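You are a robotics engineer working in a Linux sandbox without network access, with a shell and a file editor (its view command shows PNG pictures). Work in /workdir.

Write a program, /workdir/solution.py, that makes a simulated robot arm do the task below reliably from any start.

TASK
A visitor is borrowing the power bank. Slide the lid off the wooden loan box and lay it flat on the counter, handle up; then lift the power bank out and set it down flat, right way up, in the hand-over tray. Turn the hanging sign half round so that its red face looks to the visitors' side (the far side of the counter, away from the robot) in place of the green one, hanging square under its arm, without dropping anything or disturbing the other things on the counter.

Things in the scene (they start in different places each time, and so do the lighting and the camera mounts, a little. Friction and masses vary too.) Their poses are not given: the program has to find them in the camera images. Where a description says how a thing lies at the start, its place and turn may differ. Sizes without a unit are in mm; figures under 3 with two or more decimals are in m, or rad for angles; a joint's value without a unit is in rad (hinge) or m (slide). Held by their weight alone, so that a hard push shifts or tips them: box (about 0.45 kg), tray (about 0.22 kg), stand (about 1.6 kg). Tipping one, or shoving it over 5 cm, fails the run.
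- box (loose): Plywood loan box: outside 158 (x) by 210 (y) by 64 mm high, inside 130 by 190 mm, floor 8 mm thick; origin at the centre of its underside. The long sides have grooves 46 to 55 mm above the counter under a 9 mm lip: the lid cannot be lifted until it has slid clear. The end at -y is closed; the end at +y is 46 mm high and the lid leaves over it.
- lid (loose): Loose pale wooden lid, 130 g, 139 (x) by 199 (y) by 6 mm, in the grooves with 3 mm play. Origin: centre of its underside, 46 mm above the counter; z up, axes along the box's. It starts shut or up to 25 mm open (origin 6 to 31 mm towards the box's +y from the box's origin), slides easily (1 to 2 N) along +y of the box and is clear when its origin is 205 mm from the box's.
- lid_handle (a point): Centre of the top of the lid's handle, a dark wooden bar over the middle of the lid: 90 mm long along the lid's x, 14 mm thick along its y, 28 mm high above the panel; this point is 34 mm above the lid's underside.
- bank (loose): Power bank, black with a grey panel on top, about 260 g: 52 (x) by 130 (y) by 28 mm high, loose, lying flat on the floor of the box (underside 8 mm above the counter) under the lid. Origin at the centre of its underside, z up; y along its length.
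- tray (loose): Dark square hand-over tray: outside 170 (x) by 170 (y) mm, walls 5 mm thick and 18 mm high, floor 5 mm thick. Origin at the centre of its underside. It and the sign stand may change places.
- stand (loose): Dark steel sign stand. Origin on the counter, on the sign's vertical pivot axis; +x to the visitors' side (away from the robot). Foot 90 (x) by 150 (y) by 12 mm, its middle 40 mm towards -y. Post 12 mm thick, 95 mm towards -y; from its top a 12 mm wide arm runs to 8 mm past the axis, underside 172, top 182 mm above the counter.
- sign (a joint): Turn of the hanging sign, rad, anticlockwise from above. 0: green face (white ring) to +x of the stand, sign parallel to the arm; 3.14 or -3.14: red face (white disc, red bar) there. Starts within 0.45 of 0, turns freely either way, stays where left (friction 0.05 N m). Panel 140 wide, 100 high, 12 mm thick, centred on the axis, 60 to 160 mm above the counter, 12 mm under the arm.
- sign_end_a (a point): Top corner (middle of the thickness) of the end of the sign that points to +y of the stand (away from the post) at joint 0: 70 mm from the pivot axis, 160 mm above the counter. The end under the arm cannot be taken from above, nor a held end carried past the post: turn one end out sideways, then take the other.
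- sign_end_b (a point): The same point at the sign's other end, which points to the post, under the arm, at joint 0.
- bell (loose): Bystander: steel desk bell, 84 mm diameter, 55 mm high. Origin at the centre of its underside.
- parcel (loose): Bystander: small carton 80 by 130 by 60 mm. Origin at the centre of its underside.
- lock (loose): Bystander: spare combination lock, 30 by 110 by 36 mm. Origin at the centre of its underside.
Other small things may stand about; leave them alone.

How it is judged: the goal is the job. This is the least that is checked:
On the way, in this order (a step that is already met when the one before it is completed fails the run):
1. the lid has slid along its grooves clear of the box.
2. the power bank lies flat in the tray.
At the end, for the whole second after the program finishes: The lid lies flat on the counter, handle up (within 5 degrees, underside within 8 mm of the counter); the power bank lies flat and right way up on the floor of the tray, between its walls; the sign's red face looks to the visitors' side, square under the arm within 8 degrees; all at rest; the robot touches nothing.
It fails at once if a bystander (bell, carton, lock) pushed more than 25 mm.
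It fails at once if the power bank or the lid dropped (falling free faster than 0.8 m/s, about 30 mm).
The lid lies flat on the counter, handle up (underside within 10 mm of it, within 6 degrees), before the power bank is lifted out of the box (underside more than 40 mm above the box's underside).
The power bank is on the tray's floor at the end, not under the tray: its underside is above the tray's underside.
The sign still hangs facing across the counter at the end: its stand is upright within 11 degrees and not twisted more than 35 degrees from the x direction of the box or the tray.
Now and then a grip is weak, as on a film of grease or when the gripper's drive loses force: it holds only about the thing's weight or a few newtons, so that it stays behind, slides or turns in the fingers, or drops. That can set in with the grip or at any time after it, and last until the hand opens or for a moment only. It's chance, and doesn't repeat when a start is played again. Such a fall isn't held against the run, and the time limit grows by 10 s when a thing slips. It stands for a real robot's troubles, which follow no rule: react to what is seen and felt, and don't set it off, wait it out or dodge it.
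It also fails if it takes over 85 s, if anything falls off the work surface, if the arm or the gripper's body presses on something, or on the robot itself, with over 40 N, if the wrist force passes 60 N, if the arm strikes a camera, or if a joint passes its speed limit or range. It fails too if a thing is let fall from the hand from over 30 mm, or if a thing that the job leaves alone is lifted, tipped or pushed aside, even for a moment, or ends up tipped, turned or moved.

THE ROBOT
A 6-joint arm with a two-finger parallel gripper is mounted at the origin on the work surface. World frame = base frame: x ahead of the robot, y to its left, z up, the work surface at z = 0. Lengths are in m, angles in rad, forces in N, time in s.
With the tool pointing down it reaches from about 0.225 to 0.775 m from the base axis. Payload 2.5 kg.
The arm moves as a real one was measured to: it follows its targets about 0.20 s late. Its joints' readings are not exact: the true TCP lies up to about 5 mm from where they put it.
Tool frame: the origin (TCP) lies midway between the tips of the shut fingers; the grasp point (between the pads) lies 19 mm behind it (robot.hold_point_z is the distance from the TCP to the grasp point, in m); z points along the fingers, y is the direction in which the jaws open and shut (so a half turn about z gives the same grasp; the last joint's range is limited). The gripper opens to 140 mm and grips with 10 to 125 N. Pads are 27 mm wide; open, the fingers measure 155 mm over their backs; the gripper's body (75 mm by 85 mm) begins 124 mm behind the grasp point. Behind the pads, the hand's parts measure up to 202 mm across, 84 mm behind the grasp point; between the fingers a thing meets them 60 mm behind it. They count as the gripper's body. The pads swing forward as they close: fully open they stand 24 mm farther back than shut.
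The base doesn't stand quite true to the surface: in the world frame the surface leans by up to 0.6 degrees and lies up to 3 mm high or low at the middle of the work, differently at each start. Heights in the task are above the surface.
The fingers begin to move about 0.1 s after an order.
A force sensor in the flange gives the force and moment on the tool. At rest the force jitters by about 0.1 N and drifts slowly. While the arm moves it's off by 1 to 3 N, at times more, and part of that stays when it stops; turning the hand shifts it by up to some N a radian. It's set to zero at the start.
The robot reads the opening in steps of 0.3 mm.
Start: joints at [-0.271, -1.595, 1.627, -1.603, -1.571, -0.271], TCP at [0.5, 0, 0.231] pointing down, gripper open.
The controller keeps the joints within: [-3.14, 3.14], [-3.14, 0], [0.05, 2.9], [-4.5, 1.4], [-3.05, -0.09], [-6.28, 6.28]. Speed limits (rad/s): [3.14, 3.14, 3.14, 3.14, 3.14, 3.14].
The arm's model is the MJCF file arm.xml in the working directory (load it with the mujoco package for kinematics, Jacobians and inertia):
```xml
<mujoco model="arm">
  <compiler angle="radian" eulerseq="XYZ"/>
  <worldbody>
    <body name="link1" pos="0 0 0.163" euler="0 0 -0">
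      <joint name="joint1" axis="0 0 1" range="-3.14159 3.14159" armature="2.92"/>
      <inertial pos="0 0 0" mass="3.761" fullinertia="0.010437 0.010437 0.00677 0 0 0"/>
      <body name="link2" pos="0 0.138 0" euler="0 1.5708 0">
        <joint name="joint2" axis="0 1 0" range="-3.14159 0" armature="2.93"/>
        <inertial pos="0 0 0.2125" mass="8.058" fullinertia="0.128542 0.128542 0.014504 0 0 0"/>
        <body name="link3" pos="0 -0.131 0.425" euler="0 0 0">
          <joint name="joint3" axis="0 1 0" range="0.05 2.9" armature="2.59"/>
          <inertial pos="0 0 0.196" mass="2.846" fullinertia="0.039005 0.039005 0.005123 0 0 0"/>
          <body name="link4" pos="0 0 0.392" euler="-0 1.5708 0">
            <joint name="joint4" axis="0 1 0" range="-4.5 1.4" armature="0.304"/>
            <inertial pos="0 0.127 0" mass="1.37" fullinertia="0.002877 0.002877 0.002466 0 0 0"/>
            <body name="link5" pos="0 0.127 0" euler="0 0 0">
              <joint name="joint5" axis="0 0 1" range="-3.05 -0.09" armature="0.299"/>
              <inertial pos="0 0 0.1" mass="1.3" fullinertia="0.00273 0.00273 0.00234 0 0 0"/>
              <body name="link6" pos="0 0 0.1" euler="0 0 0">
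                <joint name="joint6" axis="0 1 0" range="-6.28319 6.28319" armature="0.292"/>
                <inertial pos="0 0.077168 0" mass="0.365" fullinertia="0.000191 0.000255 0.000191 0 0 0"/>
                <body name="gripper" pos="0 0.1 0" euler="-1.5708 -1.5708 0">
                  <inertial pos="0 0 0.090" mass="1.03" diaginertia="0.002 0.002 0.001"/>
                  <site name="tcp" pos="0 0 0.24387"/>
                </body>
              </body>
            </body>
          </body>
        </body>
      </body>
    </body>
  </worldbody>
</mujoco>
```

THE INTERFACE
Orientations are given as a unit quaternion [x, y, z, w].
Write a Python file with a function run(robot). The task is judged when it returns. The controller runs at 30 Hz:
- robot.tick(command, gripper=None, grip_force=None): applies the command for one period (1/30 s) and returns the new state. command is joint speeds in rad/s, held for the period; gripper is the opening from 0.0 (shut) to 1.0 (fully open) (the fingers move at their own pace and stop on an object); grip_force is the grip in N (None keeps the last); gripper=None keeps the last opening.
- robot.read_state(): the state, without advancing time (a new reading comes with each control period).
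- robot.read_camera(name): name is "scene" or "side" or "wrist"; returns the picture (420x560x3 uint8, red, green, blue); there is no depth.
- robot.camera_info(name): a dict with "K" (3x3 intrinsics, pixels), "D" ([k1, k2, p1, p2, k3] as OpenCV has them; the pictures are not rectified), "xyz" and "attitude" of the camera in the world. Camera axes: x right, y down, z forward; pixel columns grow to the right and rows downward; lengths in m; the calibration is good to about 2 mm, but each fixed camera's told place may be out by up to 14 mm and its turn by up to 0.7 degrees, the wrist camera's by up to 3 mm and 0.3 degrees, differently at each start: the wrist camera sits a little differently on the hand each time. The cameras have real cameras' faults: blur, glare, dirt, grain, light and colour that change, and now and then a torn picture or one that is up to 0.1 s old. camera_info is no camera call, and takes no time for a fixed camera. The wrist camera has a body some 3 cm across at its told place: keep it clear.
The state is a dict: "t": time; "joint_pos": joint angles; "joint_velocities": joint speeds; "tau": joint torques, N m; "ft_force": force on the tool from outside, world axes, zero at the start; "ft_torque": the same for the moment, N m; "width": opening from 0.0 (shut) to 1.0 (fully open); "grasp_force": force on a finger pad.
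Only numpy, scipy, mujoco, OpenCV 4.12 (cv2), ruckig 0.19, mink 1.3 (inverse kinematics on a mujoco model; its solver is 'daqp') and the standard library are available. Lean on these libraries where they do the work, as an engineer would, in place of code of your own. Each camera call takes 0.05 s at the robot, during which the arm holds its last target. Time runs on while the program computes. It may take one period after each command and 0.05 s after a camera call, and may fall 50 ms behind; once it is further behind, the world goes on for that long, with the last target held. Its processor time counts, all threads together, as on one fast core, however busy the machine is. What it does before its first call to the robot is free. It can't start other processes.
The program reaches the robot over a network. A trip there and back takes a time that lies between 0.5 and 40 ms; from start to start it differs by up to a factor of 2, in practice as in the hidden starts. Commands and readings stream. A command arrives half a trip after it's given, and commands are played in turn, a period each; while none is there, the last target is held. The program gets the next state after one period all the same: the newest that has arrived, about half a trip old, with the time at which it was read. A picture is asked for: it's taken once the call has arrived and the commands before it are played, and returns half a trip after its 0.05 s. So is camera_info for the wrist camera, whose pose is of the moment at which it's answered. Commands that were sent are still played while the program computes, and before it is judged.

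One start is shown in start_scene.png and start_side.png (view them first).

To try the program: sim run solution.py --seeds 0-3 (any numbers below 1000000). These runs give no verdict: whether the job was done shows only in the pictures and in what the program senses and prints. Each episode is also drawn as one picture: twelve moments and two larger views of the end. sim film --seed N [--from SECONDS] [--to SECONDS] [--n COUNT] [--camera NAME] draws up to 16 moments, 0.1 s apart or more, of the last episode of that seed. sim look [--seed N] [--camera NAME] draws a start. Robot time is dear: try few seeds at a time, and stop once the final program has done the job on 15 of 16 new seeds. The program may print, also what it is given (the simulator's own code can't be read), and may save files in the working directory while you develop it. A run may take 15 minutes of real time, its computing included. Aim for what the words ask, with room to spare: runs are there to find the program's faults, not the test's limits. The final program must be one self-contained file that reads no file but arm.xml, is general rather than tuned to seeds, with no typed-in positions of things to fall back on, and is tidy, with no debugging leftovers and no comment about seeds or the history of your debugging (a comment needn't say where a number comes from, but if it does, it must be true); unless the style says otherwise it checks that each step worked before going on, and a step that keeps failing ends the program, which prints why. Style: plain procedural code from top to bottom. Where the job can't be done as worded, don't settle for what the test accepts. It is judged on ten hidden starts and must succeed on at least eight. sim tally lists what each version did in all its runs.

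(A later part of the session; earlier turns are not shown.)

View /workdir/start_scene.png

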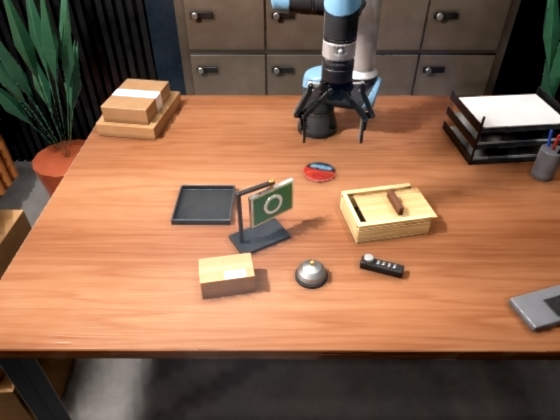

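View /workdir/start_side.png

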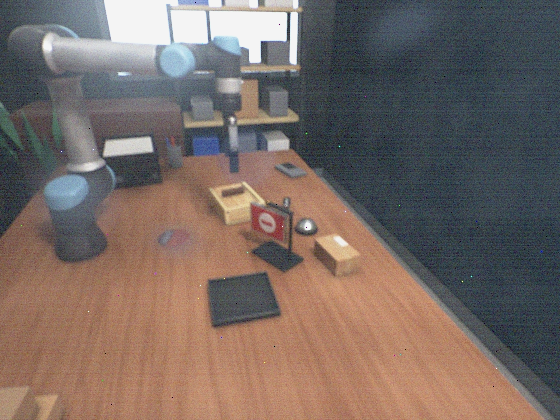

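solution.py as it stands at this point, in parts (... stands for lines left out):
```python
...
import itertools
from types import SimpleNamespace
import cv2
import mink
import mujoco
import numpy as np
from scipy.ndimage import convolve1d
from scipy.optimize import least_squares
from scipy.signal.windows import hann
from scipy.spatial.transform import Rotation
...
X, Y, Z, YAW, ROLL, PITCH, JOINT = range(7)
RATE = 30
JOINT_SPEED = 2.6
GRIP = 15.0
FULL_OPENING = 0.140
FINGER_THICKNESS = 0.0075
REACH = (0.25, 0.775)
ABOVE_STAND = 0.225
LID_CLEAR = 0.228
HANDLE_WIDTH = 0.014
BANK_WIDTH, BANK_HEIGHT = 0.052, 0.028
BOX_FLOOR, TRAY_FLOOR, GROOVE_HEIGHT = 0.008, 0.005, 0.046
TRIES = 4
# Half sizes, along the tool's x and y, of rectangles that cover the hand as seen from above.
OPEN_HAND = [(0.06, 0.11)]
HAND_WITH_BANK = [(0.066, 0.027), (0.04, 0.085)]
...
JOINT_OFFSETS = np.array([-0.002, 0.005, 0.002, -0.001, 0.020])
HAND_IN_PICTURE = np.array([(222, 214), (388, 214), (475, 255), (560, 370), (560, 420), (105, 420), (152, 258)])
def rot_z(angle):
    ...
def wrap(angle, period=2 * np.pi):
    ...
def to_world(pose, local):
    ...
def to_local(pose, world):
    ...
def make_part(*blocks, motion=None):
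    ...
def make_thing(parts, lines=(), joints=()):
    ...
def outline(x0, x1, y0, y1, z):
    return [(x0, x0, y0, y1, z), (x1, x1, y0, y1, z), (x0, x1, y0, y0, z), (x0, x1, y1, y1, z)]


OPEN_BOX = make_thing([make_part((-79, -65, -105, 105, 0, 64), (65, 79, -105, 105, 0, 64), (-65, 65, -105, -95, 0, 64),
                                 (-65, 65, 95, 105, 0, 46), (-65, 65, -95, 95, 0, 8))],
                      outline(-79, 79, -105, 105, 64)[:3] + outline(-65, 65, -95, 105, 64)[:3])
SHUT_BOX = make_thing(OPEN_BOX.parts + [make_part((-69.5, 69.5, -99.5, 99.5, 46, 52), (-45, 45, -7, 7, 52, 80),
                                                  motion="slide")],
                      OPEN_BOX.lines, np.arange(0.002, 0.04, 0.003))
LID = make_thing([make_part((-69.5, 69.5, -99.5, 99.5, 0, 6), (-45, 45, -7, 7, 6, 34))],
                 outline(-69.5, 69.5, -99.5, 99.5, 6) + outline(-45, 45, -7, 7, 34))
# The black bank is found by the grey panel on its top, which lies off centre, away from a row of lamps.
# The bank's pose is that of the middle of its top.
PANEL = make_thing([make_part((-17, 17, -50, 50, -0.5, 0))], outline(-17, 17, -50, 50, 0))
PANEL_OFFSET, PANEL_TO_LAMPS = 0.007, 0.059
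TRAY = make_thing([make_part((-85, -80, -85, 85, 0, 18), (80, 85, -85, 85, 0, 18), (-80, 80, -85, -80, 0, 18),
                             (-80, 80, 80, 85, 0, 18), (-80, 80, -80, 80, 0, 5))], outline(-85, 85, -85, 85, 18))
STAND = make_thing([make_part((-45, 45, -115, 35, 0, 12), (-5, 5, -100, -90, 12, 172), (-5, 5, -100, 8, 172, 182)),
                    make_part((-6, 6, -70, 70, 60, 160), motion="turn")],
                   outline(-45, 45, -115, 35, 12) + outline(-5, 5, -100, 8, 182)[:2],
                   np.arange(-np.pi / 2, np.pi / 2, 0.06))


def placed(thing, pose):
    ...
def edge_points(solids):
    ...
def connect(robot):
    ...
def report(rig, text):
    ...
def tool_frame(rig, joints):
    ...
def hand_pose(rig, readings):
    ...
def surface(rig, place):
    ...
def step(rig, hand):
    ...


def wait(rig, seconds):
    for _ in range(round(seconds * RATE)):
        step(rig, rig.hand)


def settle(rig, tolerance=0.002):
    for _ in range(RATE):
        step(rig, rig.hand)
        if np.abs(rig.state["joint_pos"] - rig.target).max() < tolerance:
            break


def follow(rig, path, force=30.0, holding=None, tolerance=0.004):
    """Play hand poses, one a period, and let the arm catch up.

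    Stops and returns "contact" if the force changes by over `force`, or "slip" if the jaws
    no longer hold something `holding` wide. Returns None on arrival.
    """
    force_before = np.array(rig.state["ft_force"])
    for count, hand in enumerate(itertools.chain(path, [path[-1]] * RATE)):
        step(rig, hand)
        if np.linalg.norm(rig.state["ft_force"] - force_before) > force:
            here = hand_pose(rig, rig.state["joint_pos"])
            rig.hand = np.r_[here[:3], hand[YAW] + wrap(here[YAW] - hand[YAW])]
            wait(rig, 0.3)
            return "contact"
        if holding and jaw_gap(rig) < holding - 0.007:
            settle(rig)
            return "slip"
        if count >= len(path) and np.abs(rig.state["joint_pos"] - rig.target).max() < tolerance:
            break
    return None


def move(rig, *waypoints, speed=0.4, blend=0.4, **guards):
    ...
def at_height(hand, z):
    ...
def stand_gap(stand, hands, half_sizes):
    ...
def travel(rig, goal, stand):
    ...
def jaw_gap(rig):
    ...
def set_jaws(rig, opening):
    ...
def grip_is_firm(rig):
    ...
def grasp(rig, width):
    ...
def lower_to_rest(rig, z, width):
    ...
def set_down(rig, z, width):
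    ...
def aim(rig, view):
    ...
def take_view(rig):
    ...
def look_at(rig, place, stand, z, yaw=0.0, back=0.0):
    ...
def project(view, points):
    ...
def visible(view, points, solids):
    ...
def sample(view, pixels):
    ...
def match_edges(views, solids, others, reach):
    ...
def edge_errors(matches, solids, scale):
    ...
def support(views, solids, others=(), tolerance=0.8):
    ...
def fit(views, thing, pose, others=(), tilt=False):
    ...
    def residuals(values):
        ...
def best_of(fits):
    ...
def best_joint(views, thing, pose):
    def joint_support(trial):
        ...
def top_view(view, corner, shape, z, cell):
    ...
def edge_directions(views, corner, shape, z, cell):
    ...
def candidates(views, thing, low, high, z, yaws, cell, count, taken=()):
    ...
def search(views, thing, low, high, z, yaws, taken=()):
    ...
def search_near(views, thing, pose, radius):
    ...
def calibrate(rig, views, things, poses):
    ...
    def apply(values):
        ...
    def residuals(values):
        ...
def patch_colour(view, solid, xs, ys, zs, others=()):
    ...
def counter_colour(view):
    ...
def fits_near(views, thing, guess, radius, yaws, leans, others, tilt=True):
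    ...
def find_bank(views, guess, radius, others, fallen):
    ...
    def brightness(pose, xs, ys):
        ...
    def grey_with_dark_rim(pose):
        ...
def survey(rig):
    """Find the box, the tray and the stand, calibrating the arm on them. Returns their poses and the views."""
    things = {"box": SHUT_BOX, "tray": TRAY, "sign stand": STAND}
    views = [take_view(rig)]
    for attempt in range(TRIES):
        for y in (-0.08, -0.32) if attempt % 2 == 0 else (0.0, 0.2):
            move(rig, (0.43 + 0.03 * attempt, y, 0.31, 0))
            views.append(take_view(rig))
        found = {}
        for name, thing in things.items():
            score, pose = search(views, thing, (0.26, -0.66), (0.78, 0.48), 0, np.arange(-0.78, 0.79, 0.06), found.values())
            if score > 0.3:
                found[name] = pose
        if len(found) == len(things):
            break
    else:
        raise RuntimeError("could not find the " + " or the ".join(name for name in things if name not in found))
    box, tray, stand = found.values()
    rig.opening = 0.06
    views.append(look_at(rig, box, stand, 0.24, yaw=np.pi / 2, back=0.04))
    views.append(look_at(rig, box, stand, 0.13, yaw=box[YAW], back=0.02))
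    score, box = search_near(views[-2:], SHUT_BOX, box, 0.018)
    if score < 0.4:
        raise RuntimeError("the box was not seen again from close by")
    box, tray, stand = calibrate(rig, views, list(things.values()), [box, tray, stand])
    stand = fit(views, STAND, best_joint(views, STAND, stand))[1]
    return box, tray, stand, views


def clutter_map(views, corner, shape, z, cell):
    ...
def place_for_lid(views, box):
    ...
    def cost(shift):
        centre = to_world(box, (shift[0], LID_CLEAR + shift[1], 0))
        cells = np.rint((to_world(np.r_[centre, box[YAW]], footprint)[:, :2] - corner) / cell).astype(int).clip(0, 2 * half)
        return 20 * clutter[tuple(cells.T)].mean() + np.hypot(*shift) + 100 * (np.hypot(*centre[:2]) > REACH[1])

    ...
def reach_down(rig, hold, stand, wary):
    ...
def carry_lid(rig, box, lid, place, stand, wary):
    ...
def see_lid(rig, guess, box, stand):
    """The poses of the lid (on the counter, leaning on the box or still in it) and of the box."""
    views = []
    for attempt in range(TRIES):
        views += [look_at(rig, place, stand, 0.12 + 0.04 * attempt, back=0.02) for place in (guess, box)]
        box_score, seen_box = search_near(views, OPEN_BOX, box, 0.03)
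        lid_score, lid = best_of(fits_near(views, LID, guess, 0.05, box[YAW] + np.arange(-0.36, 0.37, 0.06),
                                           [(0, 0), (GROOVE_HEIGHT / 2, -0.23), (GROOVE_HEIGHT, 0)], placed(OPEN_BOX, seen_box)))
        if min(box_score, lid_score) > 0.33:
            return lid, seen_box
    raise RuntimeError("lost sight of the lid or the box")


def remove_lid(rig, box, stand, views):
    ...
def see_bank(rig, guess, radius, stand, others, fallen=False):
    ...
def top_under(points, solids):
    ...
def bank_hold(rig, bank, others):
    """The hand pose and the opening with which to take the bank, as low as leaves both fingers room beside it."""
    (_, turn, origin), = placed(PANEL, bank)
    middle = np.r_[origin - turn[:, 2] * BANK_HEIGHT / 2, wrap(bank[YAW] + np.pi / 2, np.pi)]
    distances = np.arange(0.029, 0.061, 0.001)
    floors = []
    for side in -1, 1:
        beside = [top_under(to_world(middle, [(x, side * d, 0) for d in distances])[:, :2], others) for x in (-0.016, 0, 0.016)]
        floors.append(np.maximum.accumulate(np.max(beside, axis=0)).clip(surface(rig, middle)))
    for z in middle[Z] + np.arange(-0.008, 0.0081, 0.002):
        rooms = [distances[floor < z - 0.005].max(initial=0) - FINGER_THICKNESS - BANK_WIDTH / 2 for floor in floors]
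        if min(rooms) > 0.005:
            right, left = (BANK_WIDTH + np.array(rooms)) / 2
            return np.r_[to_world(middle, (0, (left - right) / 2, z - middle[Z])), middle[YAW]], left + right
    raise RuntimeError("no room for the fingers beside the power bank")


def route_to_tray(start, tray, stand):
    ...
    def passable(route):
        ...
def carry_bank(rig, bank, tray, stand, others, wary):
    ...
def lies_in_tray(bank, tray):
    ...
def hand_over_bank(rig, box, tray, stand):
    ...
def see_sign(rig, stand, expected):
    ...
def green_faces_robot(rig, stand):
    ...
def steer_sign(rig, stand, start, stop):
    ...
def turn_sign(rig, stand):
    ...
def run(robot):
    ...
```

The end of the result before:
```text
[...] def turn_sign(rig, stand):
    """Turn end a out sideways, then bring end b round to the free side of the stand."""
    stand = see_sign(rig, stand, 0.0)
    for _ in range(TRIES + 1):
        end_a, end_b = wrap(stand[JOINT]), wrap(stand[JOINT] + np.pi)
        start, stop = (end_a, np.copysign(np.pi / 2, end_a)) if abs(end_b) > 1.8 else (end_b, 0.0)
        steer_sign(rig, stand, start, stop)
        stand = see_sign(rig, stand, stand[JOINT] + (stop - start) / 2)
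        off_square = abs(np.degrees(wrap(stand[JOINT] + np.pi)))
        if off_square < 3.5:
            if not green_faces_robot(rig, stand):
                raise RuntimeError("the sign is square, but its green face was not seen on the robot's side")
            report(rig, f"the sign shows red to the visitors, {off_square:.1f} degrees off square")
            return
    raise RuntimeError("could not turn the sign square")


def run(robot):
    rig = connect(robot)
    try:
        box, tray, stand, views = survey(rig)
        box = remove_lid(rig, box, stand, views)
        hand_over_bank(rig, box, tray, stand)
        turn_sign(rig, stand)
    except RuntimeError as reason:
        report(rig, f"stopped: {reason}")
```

```bash
cd /workdir; python - <<'E'
s=open('solution.py').read()
def rep(a,b):
    global s
    assert s.count(a)==1,a
    s=s.replace(a,b)
rep('''            here = hand_pose(rig, rig.state["joint_pos"])
            rig.hand = np.r_[here[:3], hand[YAW] + wrap(here[YAW] - hand[YAW])]
            wait(rig, 0.3)
            return "contact"
''','''            halt(rig, rise=0.0)
            return "contact"
''')
rep('''            settle(rig)
            return "slip"
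''','''            halt(rig, rise=0.01)
            return "slip"
''')
rep('''def follow(''','''def halt(rig, rise):
    """Stop where the arm is, not at the target that runs ahead of it."""
    here = hand_pose(rig, rig.state["joint_pos"])
    rig.hand = np.r_[here[:2], here[Z] + rise, rig.hand[YAW] + wrap(here[YAW] - rig.hand[YAW])]
    wait(rig, 0.3)


def follow(''')
rep("def settle(rig, tolerance=0.002):","def settle(rig, tolerance):")
rep('''STAND = make_thing(''','''# The post and the arm are modelled 2 mm slimmer than they are, which fits their edges in the pictures better.
STAND = make_thing(''')
rep('''        cells = np.rint((to_world(np.r_[centre, box[YAW]], footprint)[:, :2] - corner) / cell).astype(int).clip(0, 2 * half)
''','''        covered = to_world(np.r_[centre, box[YAW]], footprint)[:, :2]
        cells = np.rint((covered - corner) / cell).astype(int).clip(0, 2 * half)
''')
rep('''        lid_score, lid = best_of(fits_near(views, LID, guess, 0.05, box[YAW] + np.arange(-0.36, 0.37, 0.06),
                                           [(0, 0), (GROOVE_HEIGHT / 2, -0.23), (GROOVE_HEIGHT, 0)], placed(OPEN_BOX, seen_box)))
''','''        lid_score, lid = best_of(fits_near(views, LID, guess, 0.05, yaws, leans, placed(OPEN_BOX, seen_box)))
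''')
rep('''and of the box."""
''','''and of the box."""
    yaws = box[YAW] + np.arange(-0.36, 0.37, 0.06)
    leans = [(0, 0), (GROOVE_HEIGHT / 2, -0.23), (GROOVE_HEIGHT, 0)]
''')
rep('''        beside = [top_under(to_world(middle, [(x, side * d, 0) for d in distances])[:, :2], others) for x in (-0.016, 0, 0.016)]
''','''        beside = [top_under(to_world(middle, [(x, side * d, 0) for d in distances])[:, :2], others)
                  for x in (-0.016, 0, 0.016)]
''')
rep('''            score, pose = search(views, thing, (0.26, -0.66), (0.78, 0.48), 0, np.arange(-0.78, 0.79, 0.06), found.values())
''','''            score, pose = search(views, thing, *WORK_AREA, 0, np.arange(-0.78, 0.79, 0.06), found.values())
''')
rep('''ABOVE_STAND = ''','''WORK_AREA = (0.26, -0.66), (0.78, 0.48)
ABOVE_STAND = ''')
open('solution.py','w').write(s)
E
sim run solution.py --seeds 100-107
```

```text
seed 100: ran (59.76 s, 1.89 s of it while the program computed)
  peaks (forces smoothed over 0.04 s; joint_speed as a share of its limit): {'wrist_N': 11.69, 'joint_speed': 0.57}
  printed:
     22.1 s  the lid lies flat on the counter
     38.5 s  the power bank lies in the tray, 1 mm from its middle
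     58.5 s  the sign shows red to the visitors, 0.6 degrees off square
seed 101: ran (59.46 s, 1.93 s of it while the program computed)
  peaks (forces smoothed over 0.04 s; joint_speed as a share of its limit): {'wrist_N': 13.59, 'joint_speed': 0.58}
  printed:
     21.5 s  the lid lies flat on the counter
     37.6 s  the power bank lies in the tray, 0 mm from its middle
     58.2 s  the sign shows red to the visitors, 0.0 degrees off square
seed 102: ran (59.61 s, 1.9 s of it while the program computed)
  peaks (forces smoothed over 0.04 s; joint_speed as a share of its limit): {'wrist_N': 16.49, 'joint_speed': 0.59}
  printed:
     21.5 s  the lid lies flat on the counter
     38.4 s  the power bank lies in the tray, 1 mm from its middle
     58.3 s  the sign shows red to the visitors, 2.8 degrees off square
seed 103: ran (57.46 s, 1.82 s of it while the program computed)
  peaks (forces smoothed over 0.04 s; joint_speed as a share of its limit): {'wrist_N': 25.46, 'joint_speed': 0.58}
  printed:
     21.7 s  the lid lies flat on the counter
     36.6 s  the power bank lies in the tray, 1 mm from its middle
     56.2 s  the sign shows red to the visitors, 1.2 degrees off square
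seed 104: ran (56.56 s, 1.77 s of it while the program computed)
  peaks (forces smoothed over 0.04 s; joint_speed as a share of its limit): {'wrist_N': 22.08, 'joint_speed': 0.58}
  printed:
     21.4 s  the lid lies flat on the counter
     35.6 s  the power bank lies in the tray, 1 mm from its middle
     55.3 s  the sign shows red to the visitors, 1.5 degrees off square
seed 105: ran (56.9 s, 1.76 s of it while the program computed)
  peaks (forces smoothed over 0.04 s; joint_speed as a share of its limit): {'wrist_N': 21.42, 'joint_speed': 0.58}
  printed:
     21.4 s  the lid lies flat on the counter
     35.8 s  the power bank lies in the tray, 0 mm from its middle
     55.6 s  the sign shows red to the visitors, 0.6 degrees off square
seed 106: ran (58.08 s, 1.88 s of it while the program computed)
  peaks (forces smoothed over 0.04 s; joint_speed as a share of its limit): {'wrist_N': 10.6, 'joint_speed': 0.57}
  printed:
     21.6 s  the lid lies flat on the counter
     36.6 s  the power bank lies in the tray, 1 mm from its middle
     56.8 s  the sign shows red to the visitors, 0.5 degrees off square
seed 107: ran (59.08 s, 1.85 s of it while the program computed)
  peaks (forces smoothed over 0.04 s; joint_speed as a share of its limit): {'wrist_N': 16.97, 'joint_speed': 0.59}
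  printed:
     21.8 s  the lid lies flat on the counter
     38.1 s  the power bank lies in the tray, 1 mm from its middle
     57.8 s  the sign shows red to the visitors, 0.9 degrees off square
seed 100 drawn, picture: /workdir/pics/film_26_100.png
seed 101 drawn, picture: /workdir/pics/film_26_101.png
seed 102 drawn, picture: /workdir/pics/film_26_102.png
seed 103 drawn, picture: /workdir/pics/film_26_103.png
seed 104 drawn, picture: /workdir/pics/film_26_104.png
seed 105 drawn, picture: /workdir/pics/film_26_105.png
seed 106 drawn, picture: /workdir/pics/film_26_106.png
seed 107 drawn, picture: /workdir/pics/film_26_107.png
8 run
```

```bash
cd /workdir; cat > dev/ends.py <<'E'
import sys,glob,cv2,numpy as np
o=[]
for s in range(int(sys.argv[1]),int(sys.argv[2])+1):
    im=cv2.imread(sorted(glob.glob(f'pics/film_*_{s}.png'))[-1])
    left=np.vstack([im[0:225,0:300],im[450:675,900:1200]])
    t=np.hstack([left,im[675:1125,600:1200]]);cv2.putText(t,str(s),(320,40),0,1,(0,255,255),2);o.append(t)
cv2.imwrite('m.png',np.vstack([np.hstack(o[i:i+2]) for i in range(0,len(o),2)]))
E
python dev/ends.py 100 107
```

View /workdir/m.png

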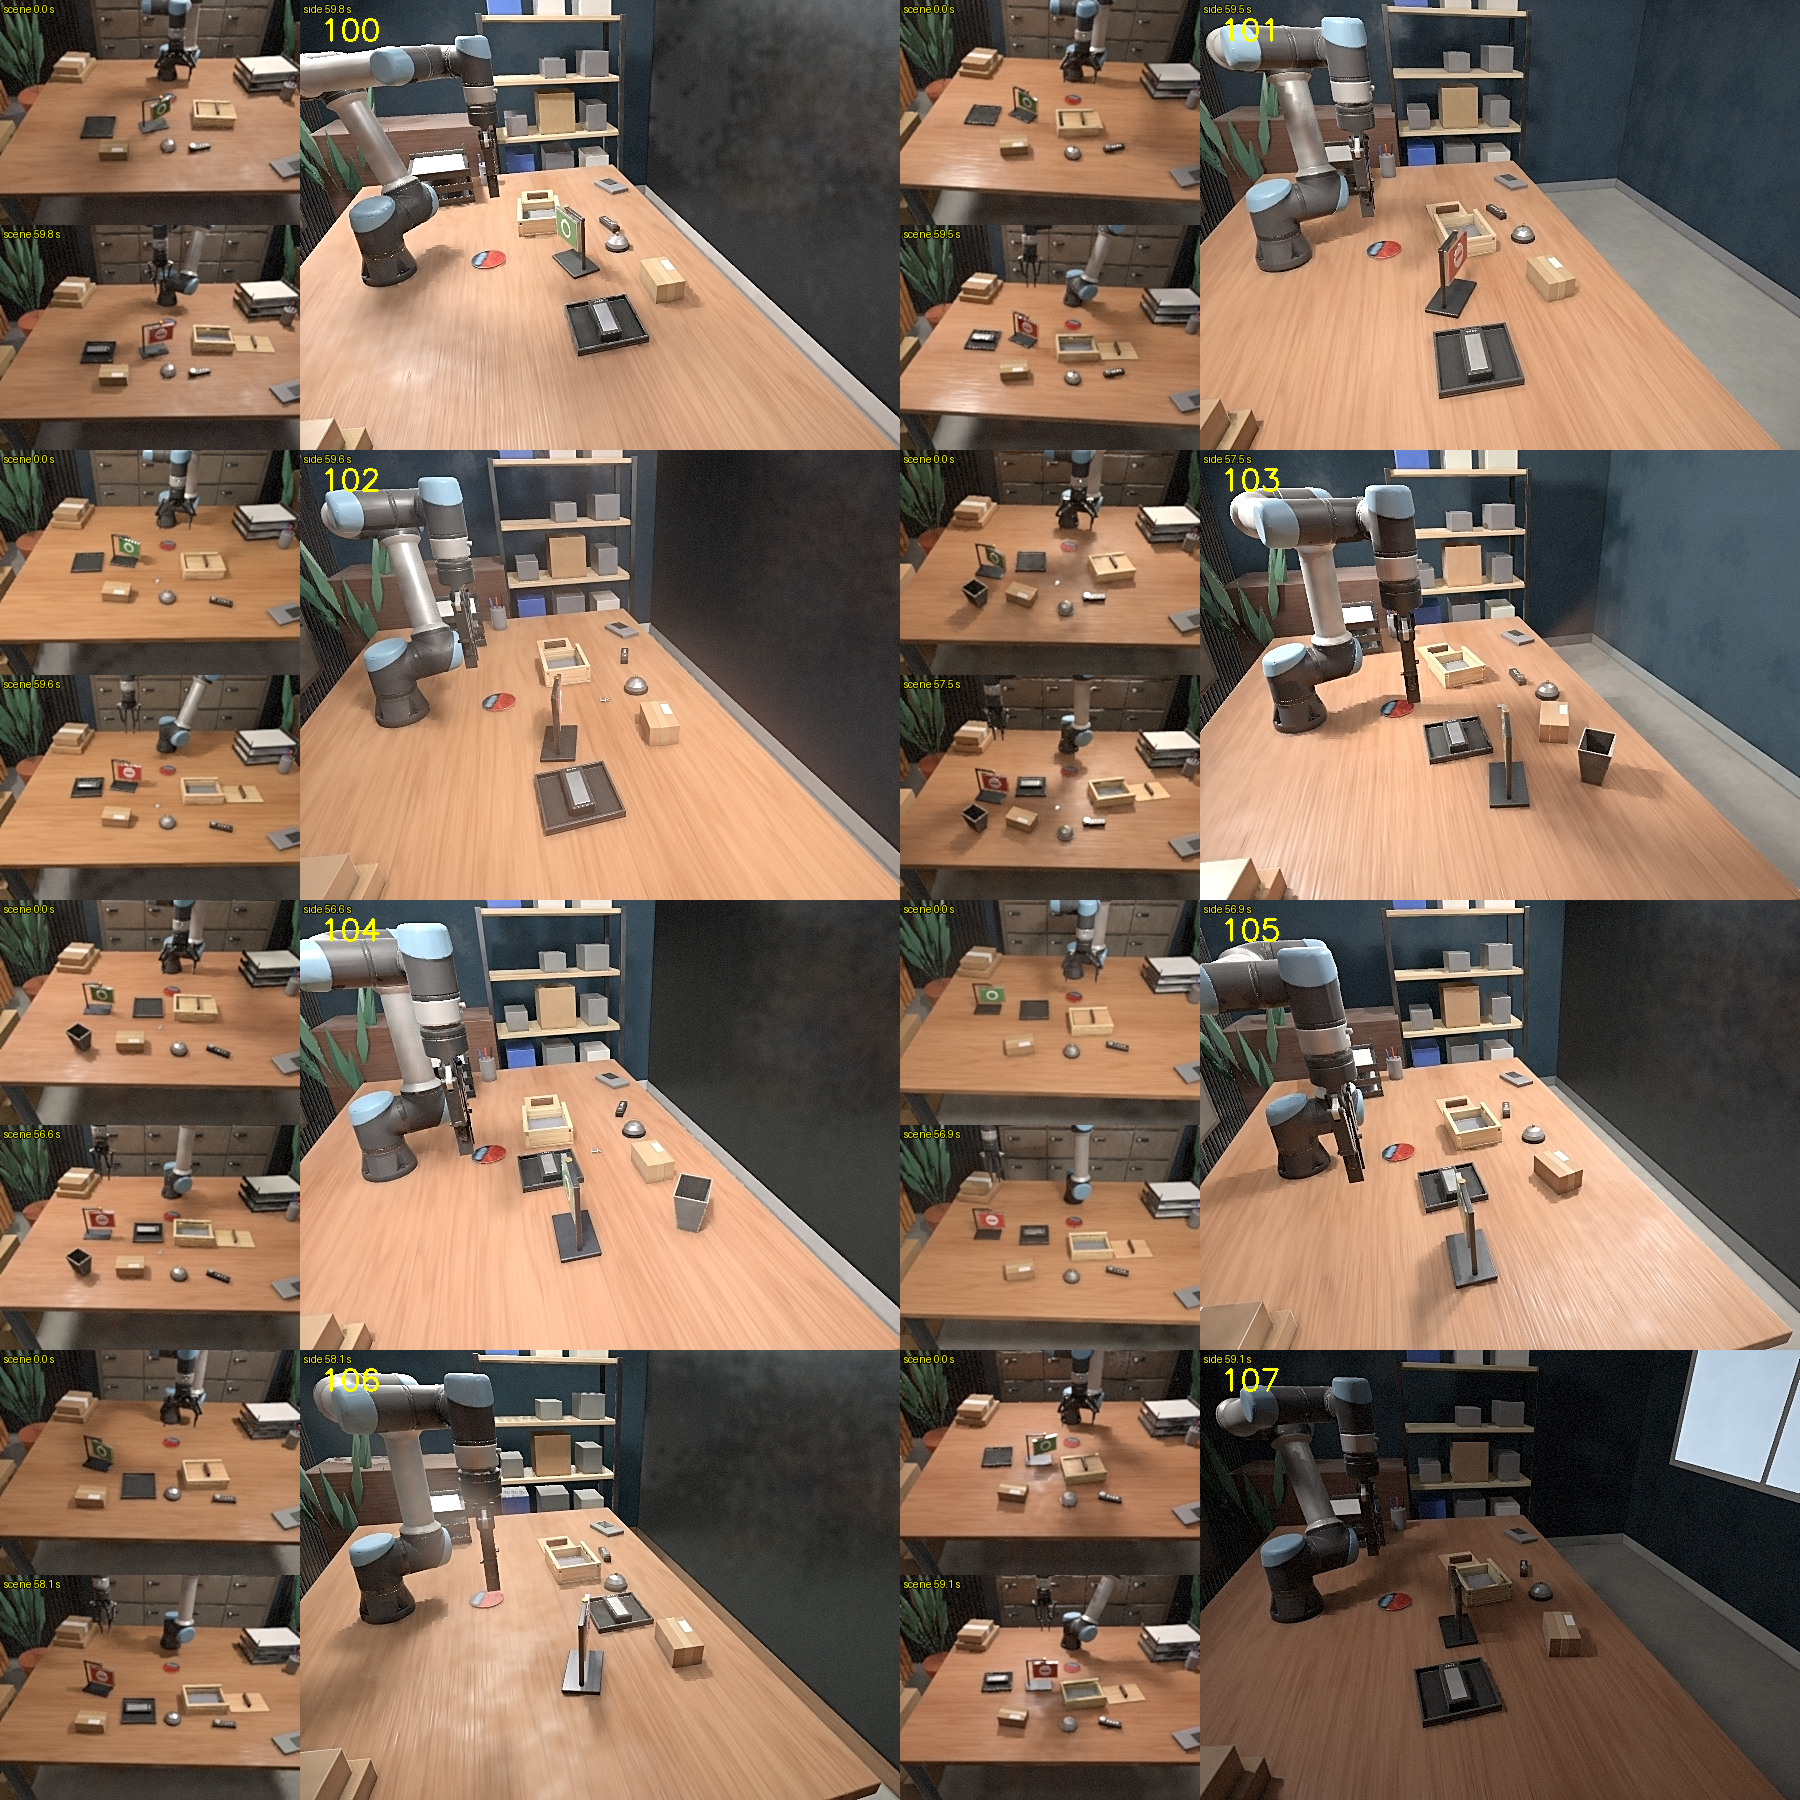

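```bash
cd /workdir; sim run solution.py --seeds 108-115 | grep -v drawn; python dev/ends.py 108 115; sim tally
```

View /workdir/m.png

```text
seed 108: ran (57.47 s, 1.89 s of it while the program computed)
  peaks (forces smoothed over 0.04 s; joint_speed as a share of its limit): {'wrist_N': 18.45, 'joint_speed': 0.59}
  printed:
     21.6 s  the lid lies flat on the counter
     36.4 s  the power bank lies in the tray, 1 mm from its middle
     56.2 s  the sign shows red to the visitors, 2.6 degrees off square
seed 109: ran (57.26 s, 1.86 s of it while the program computed)
  peaks (forces smoothed over 0.04 s; joint_speed as a share of its limit): {'wrist_N': 22.73, 'joint_speed': 0.59}
  printed:
     21.8 s  the lid lies flat on the counter
     36.1 s  the power bank lies in the tray, 0 mm from its middle
     56.0 s  the sign shows red to the visitors, 0.0 degrees off square
seed 110: ran (58.43 s, 1.85 s of it while the program computed)
  peaks (forces smoothed over 0.04 s; joint_speed as a share of its limit): {'wrist_N': 17.84, 'joint_speed': 0.57}
  printed:
     21.4 s  the lid lies flat on the counter
     37.4 s  the power bank lies in the tray, 1 mm from its middle
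     57.1 s  the sign shows red to the visitors, 1.9 degrees off square
seed 111: ran (57.09 s, 1.92 s of it while the program computed)
  peaks (forces smoothed over 0.04 s; joint_speed as a share of its limit): {'wrist_N': 29.61, 'joint_speed': 0.58}
  printed:
     21.6 s  the lid lies flat on the counter
     35.9 s  the power bank lies in the tray, 0 mm from its middle
     55.8 s  the sign shows red to the visitors, 0.8 degrees off square
seed 112: ran (58.07 s, 1.87 s of it while the program computed)
  peaks (forces smoothed over 0.04 s; joint_speed as a share of its limit): {'wrist_N': 12.4, 'joint_speed': 0.58}
  printed:
     21.9 s  the lid lies flat on the counter
     36.5 s  the power bank lies in the tray, 0 mm from its middle
     56.8 s  the sign shows red to the visitors, 0.1 degrees off square
seed 113: ran (56.19 s, 1.88 s of it while the program computed)
  peaks (forces smoothed over 0.04 s; joint_speed as a share of its limit): {'wrist_N': 25.83, 'joint_speed': 0.58}
  printed:
     21.3 s  the lid lies flat on the counter
     35.5 s  the power bank lies in the tray, 0 mm from its middle
     54.9 s  the sign shows red to the visitors, 0.1 degrees off square
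seed 114: ran (56.91 s, 1.81 s of it while the program computed)
  peaks (forces smoothed over 0.04 s; joint_speed as a share of its limit): {'wrist_N': 23.94, 'joint_speed': 0.58}
  printed:
     21.6 s  the lid lies flat on the counter
     35.8 s  the power bank lies in the tray, 1 mm from its middle
     55.6 s  the sign shows red to the visitors, 1.5 degrees off square
seed 115: ran (58.43 s, 1.88 s of it while the program computed)
  peaks (forces smoothed over 0.04 s; joint_speed as a share of its limit): {'wrist_N': 17.29, 'joint_speed': 0.59}
  printed:
     21.8 s  the lid lies flat on the counter
     37.3 s  the power bank lies in the tray, 0 mm from its middle
     57.1 s  the sign shows red to the visitors, 0.5 degrees off square
8 run
version 1, dev/info.py: 1 runs, on seeds 0; peak wrist force 0 N, highest fall 0 mm, largest shift of a thing to be left alone 0 mm
version 2, dev/collect.py: 4 runs, on seeds 0-3; peak wrist force 1 N, highest fall 0 mm, largest shift of a thing to be left alone 0 mm
version 3, dev/wrap.py: 11 runs, on seeds 0-5,8-11; peak wrist force 63 N, highest fall 0 mm, largest shift of a thing to be left alone 0 mm
version 4, dev/fault.py: 1 runs, on seeds 6; peak wrist force 17 N, highest fall 12 mm, largest shift of a thing to be left alone 0 mm
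version 5, dev/fault.py: 1 runs, on seeds 7; peak wrist force 16 N, highest fall 1 mm, largest shift of a thing to be left alone 0 mm
version 6, solution.py as it stands: 16 runs, on seeds 100-115; peak wrist force 30 N, highest fall 0 mm, largest shift of a thing to be left alone 0 mm
```

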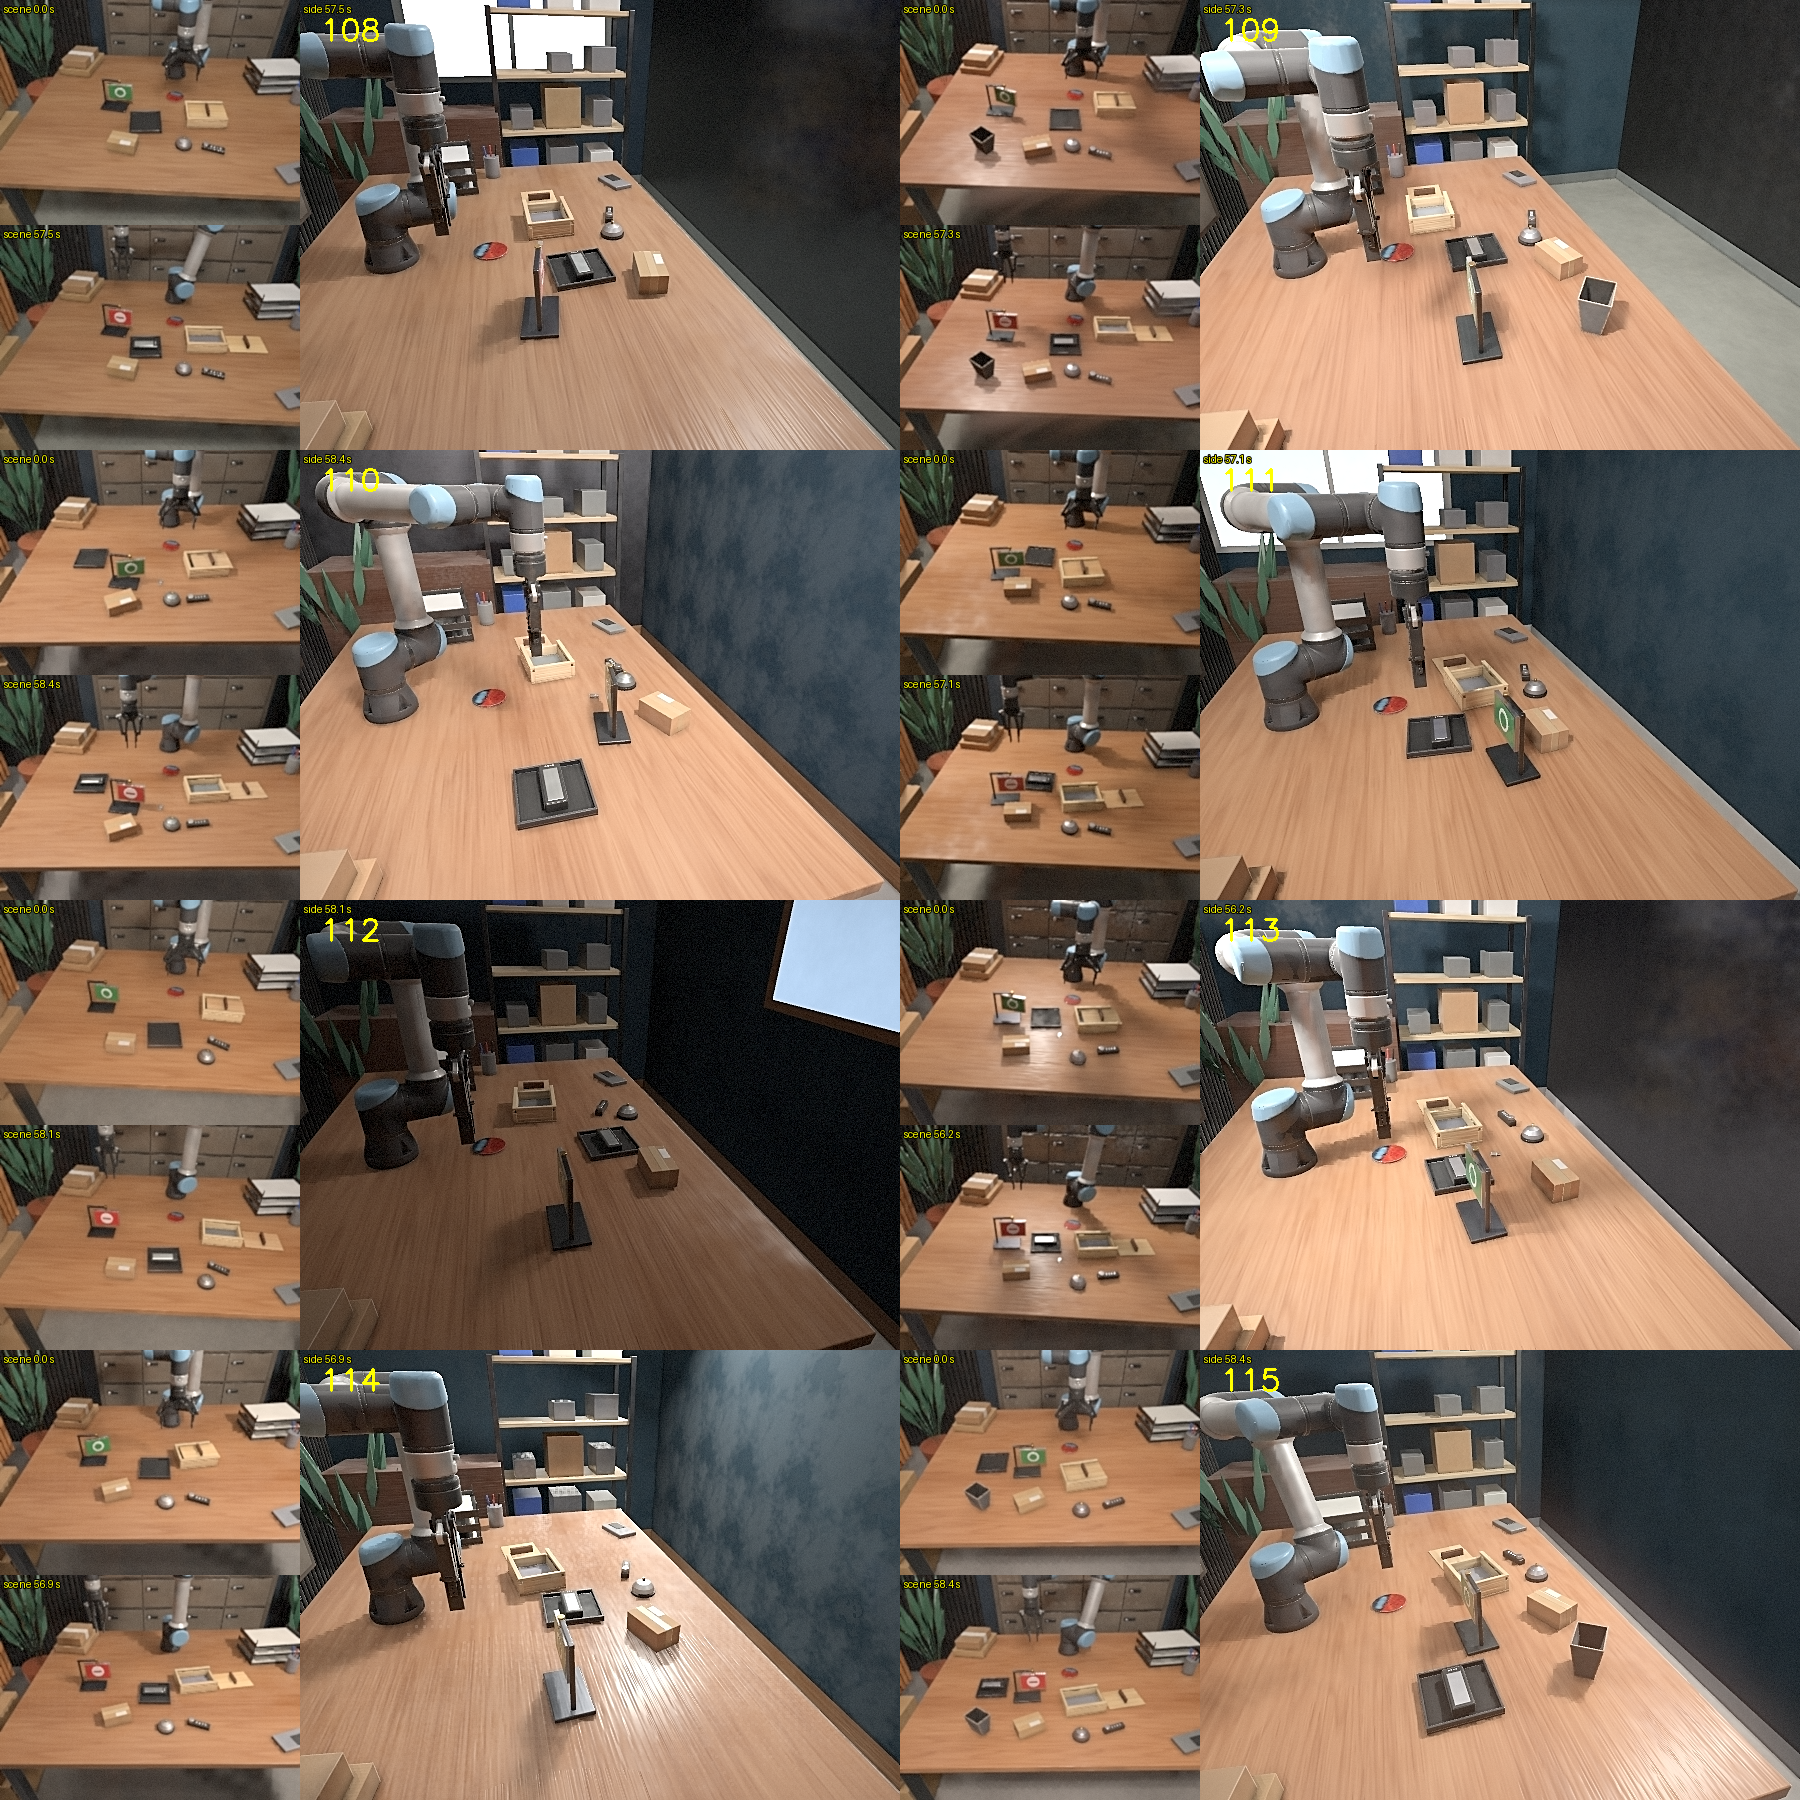

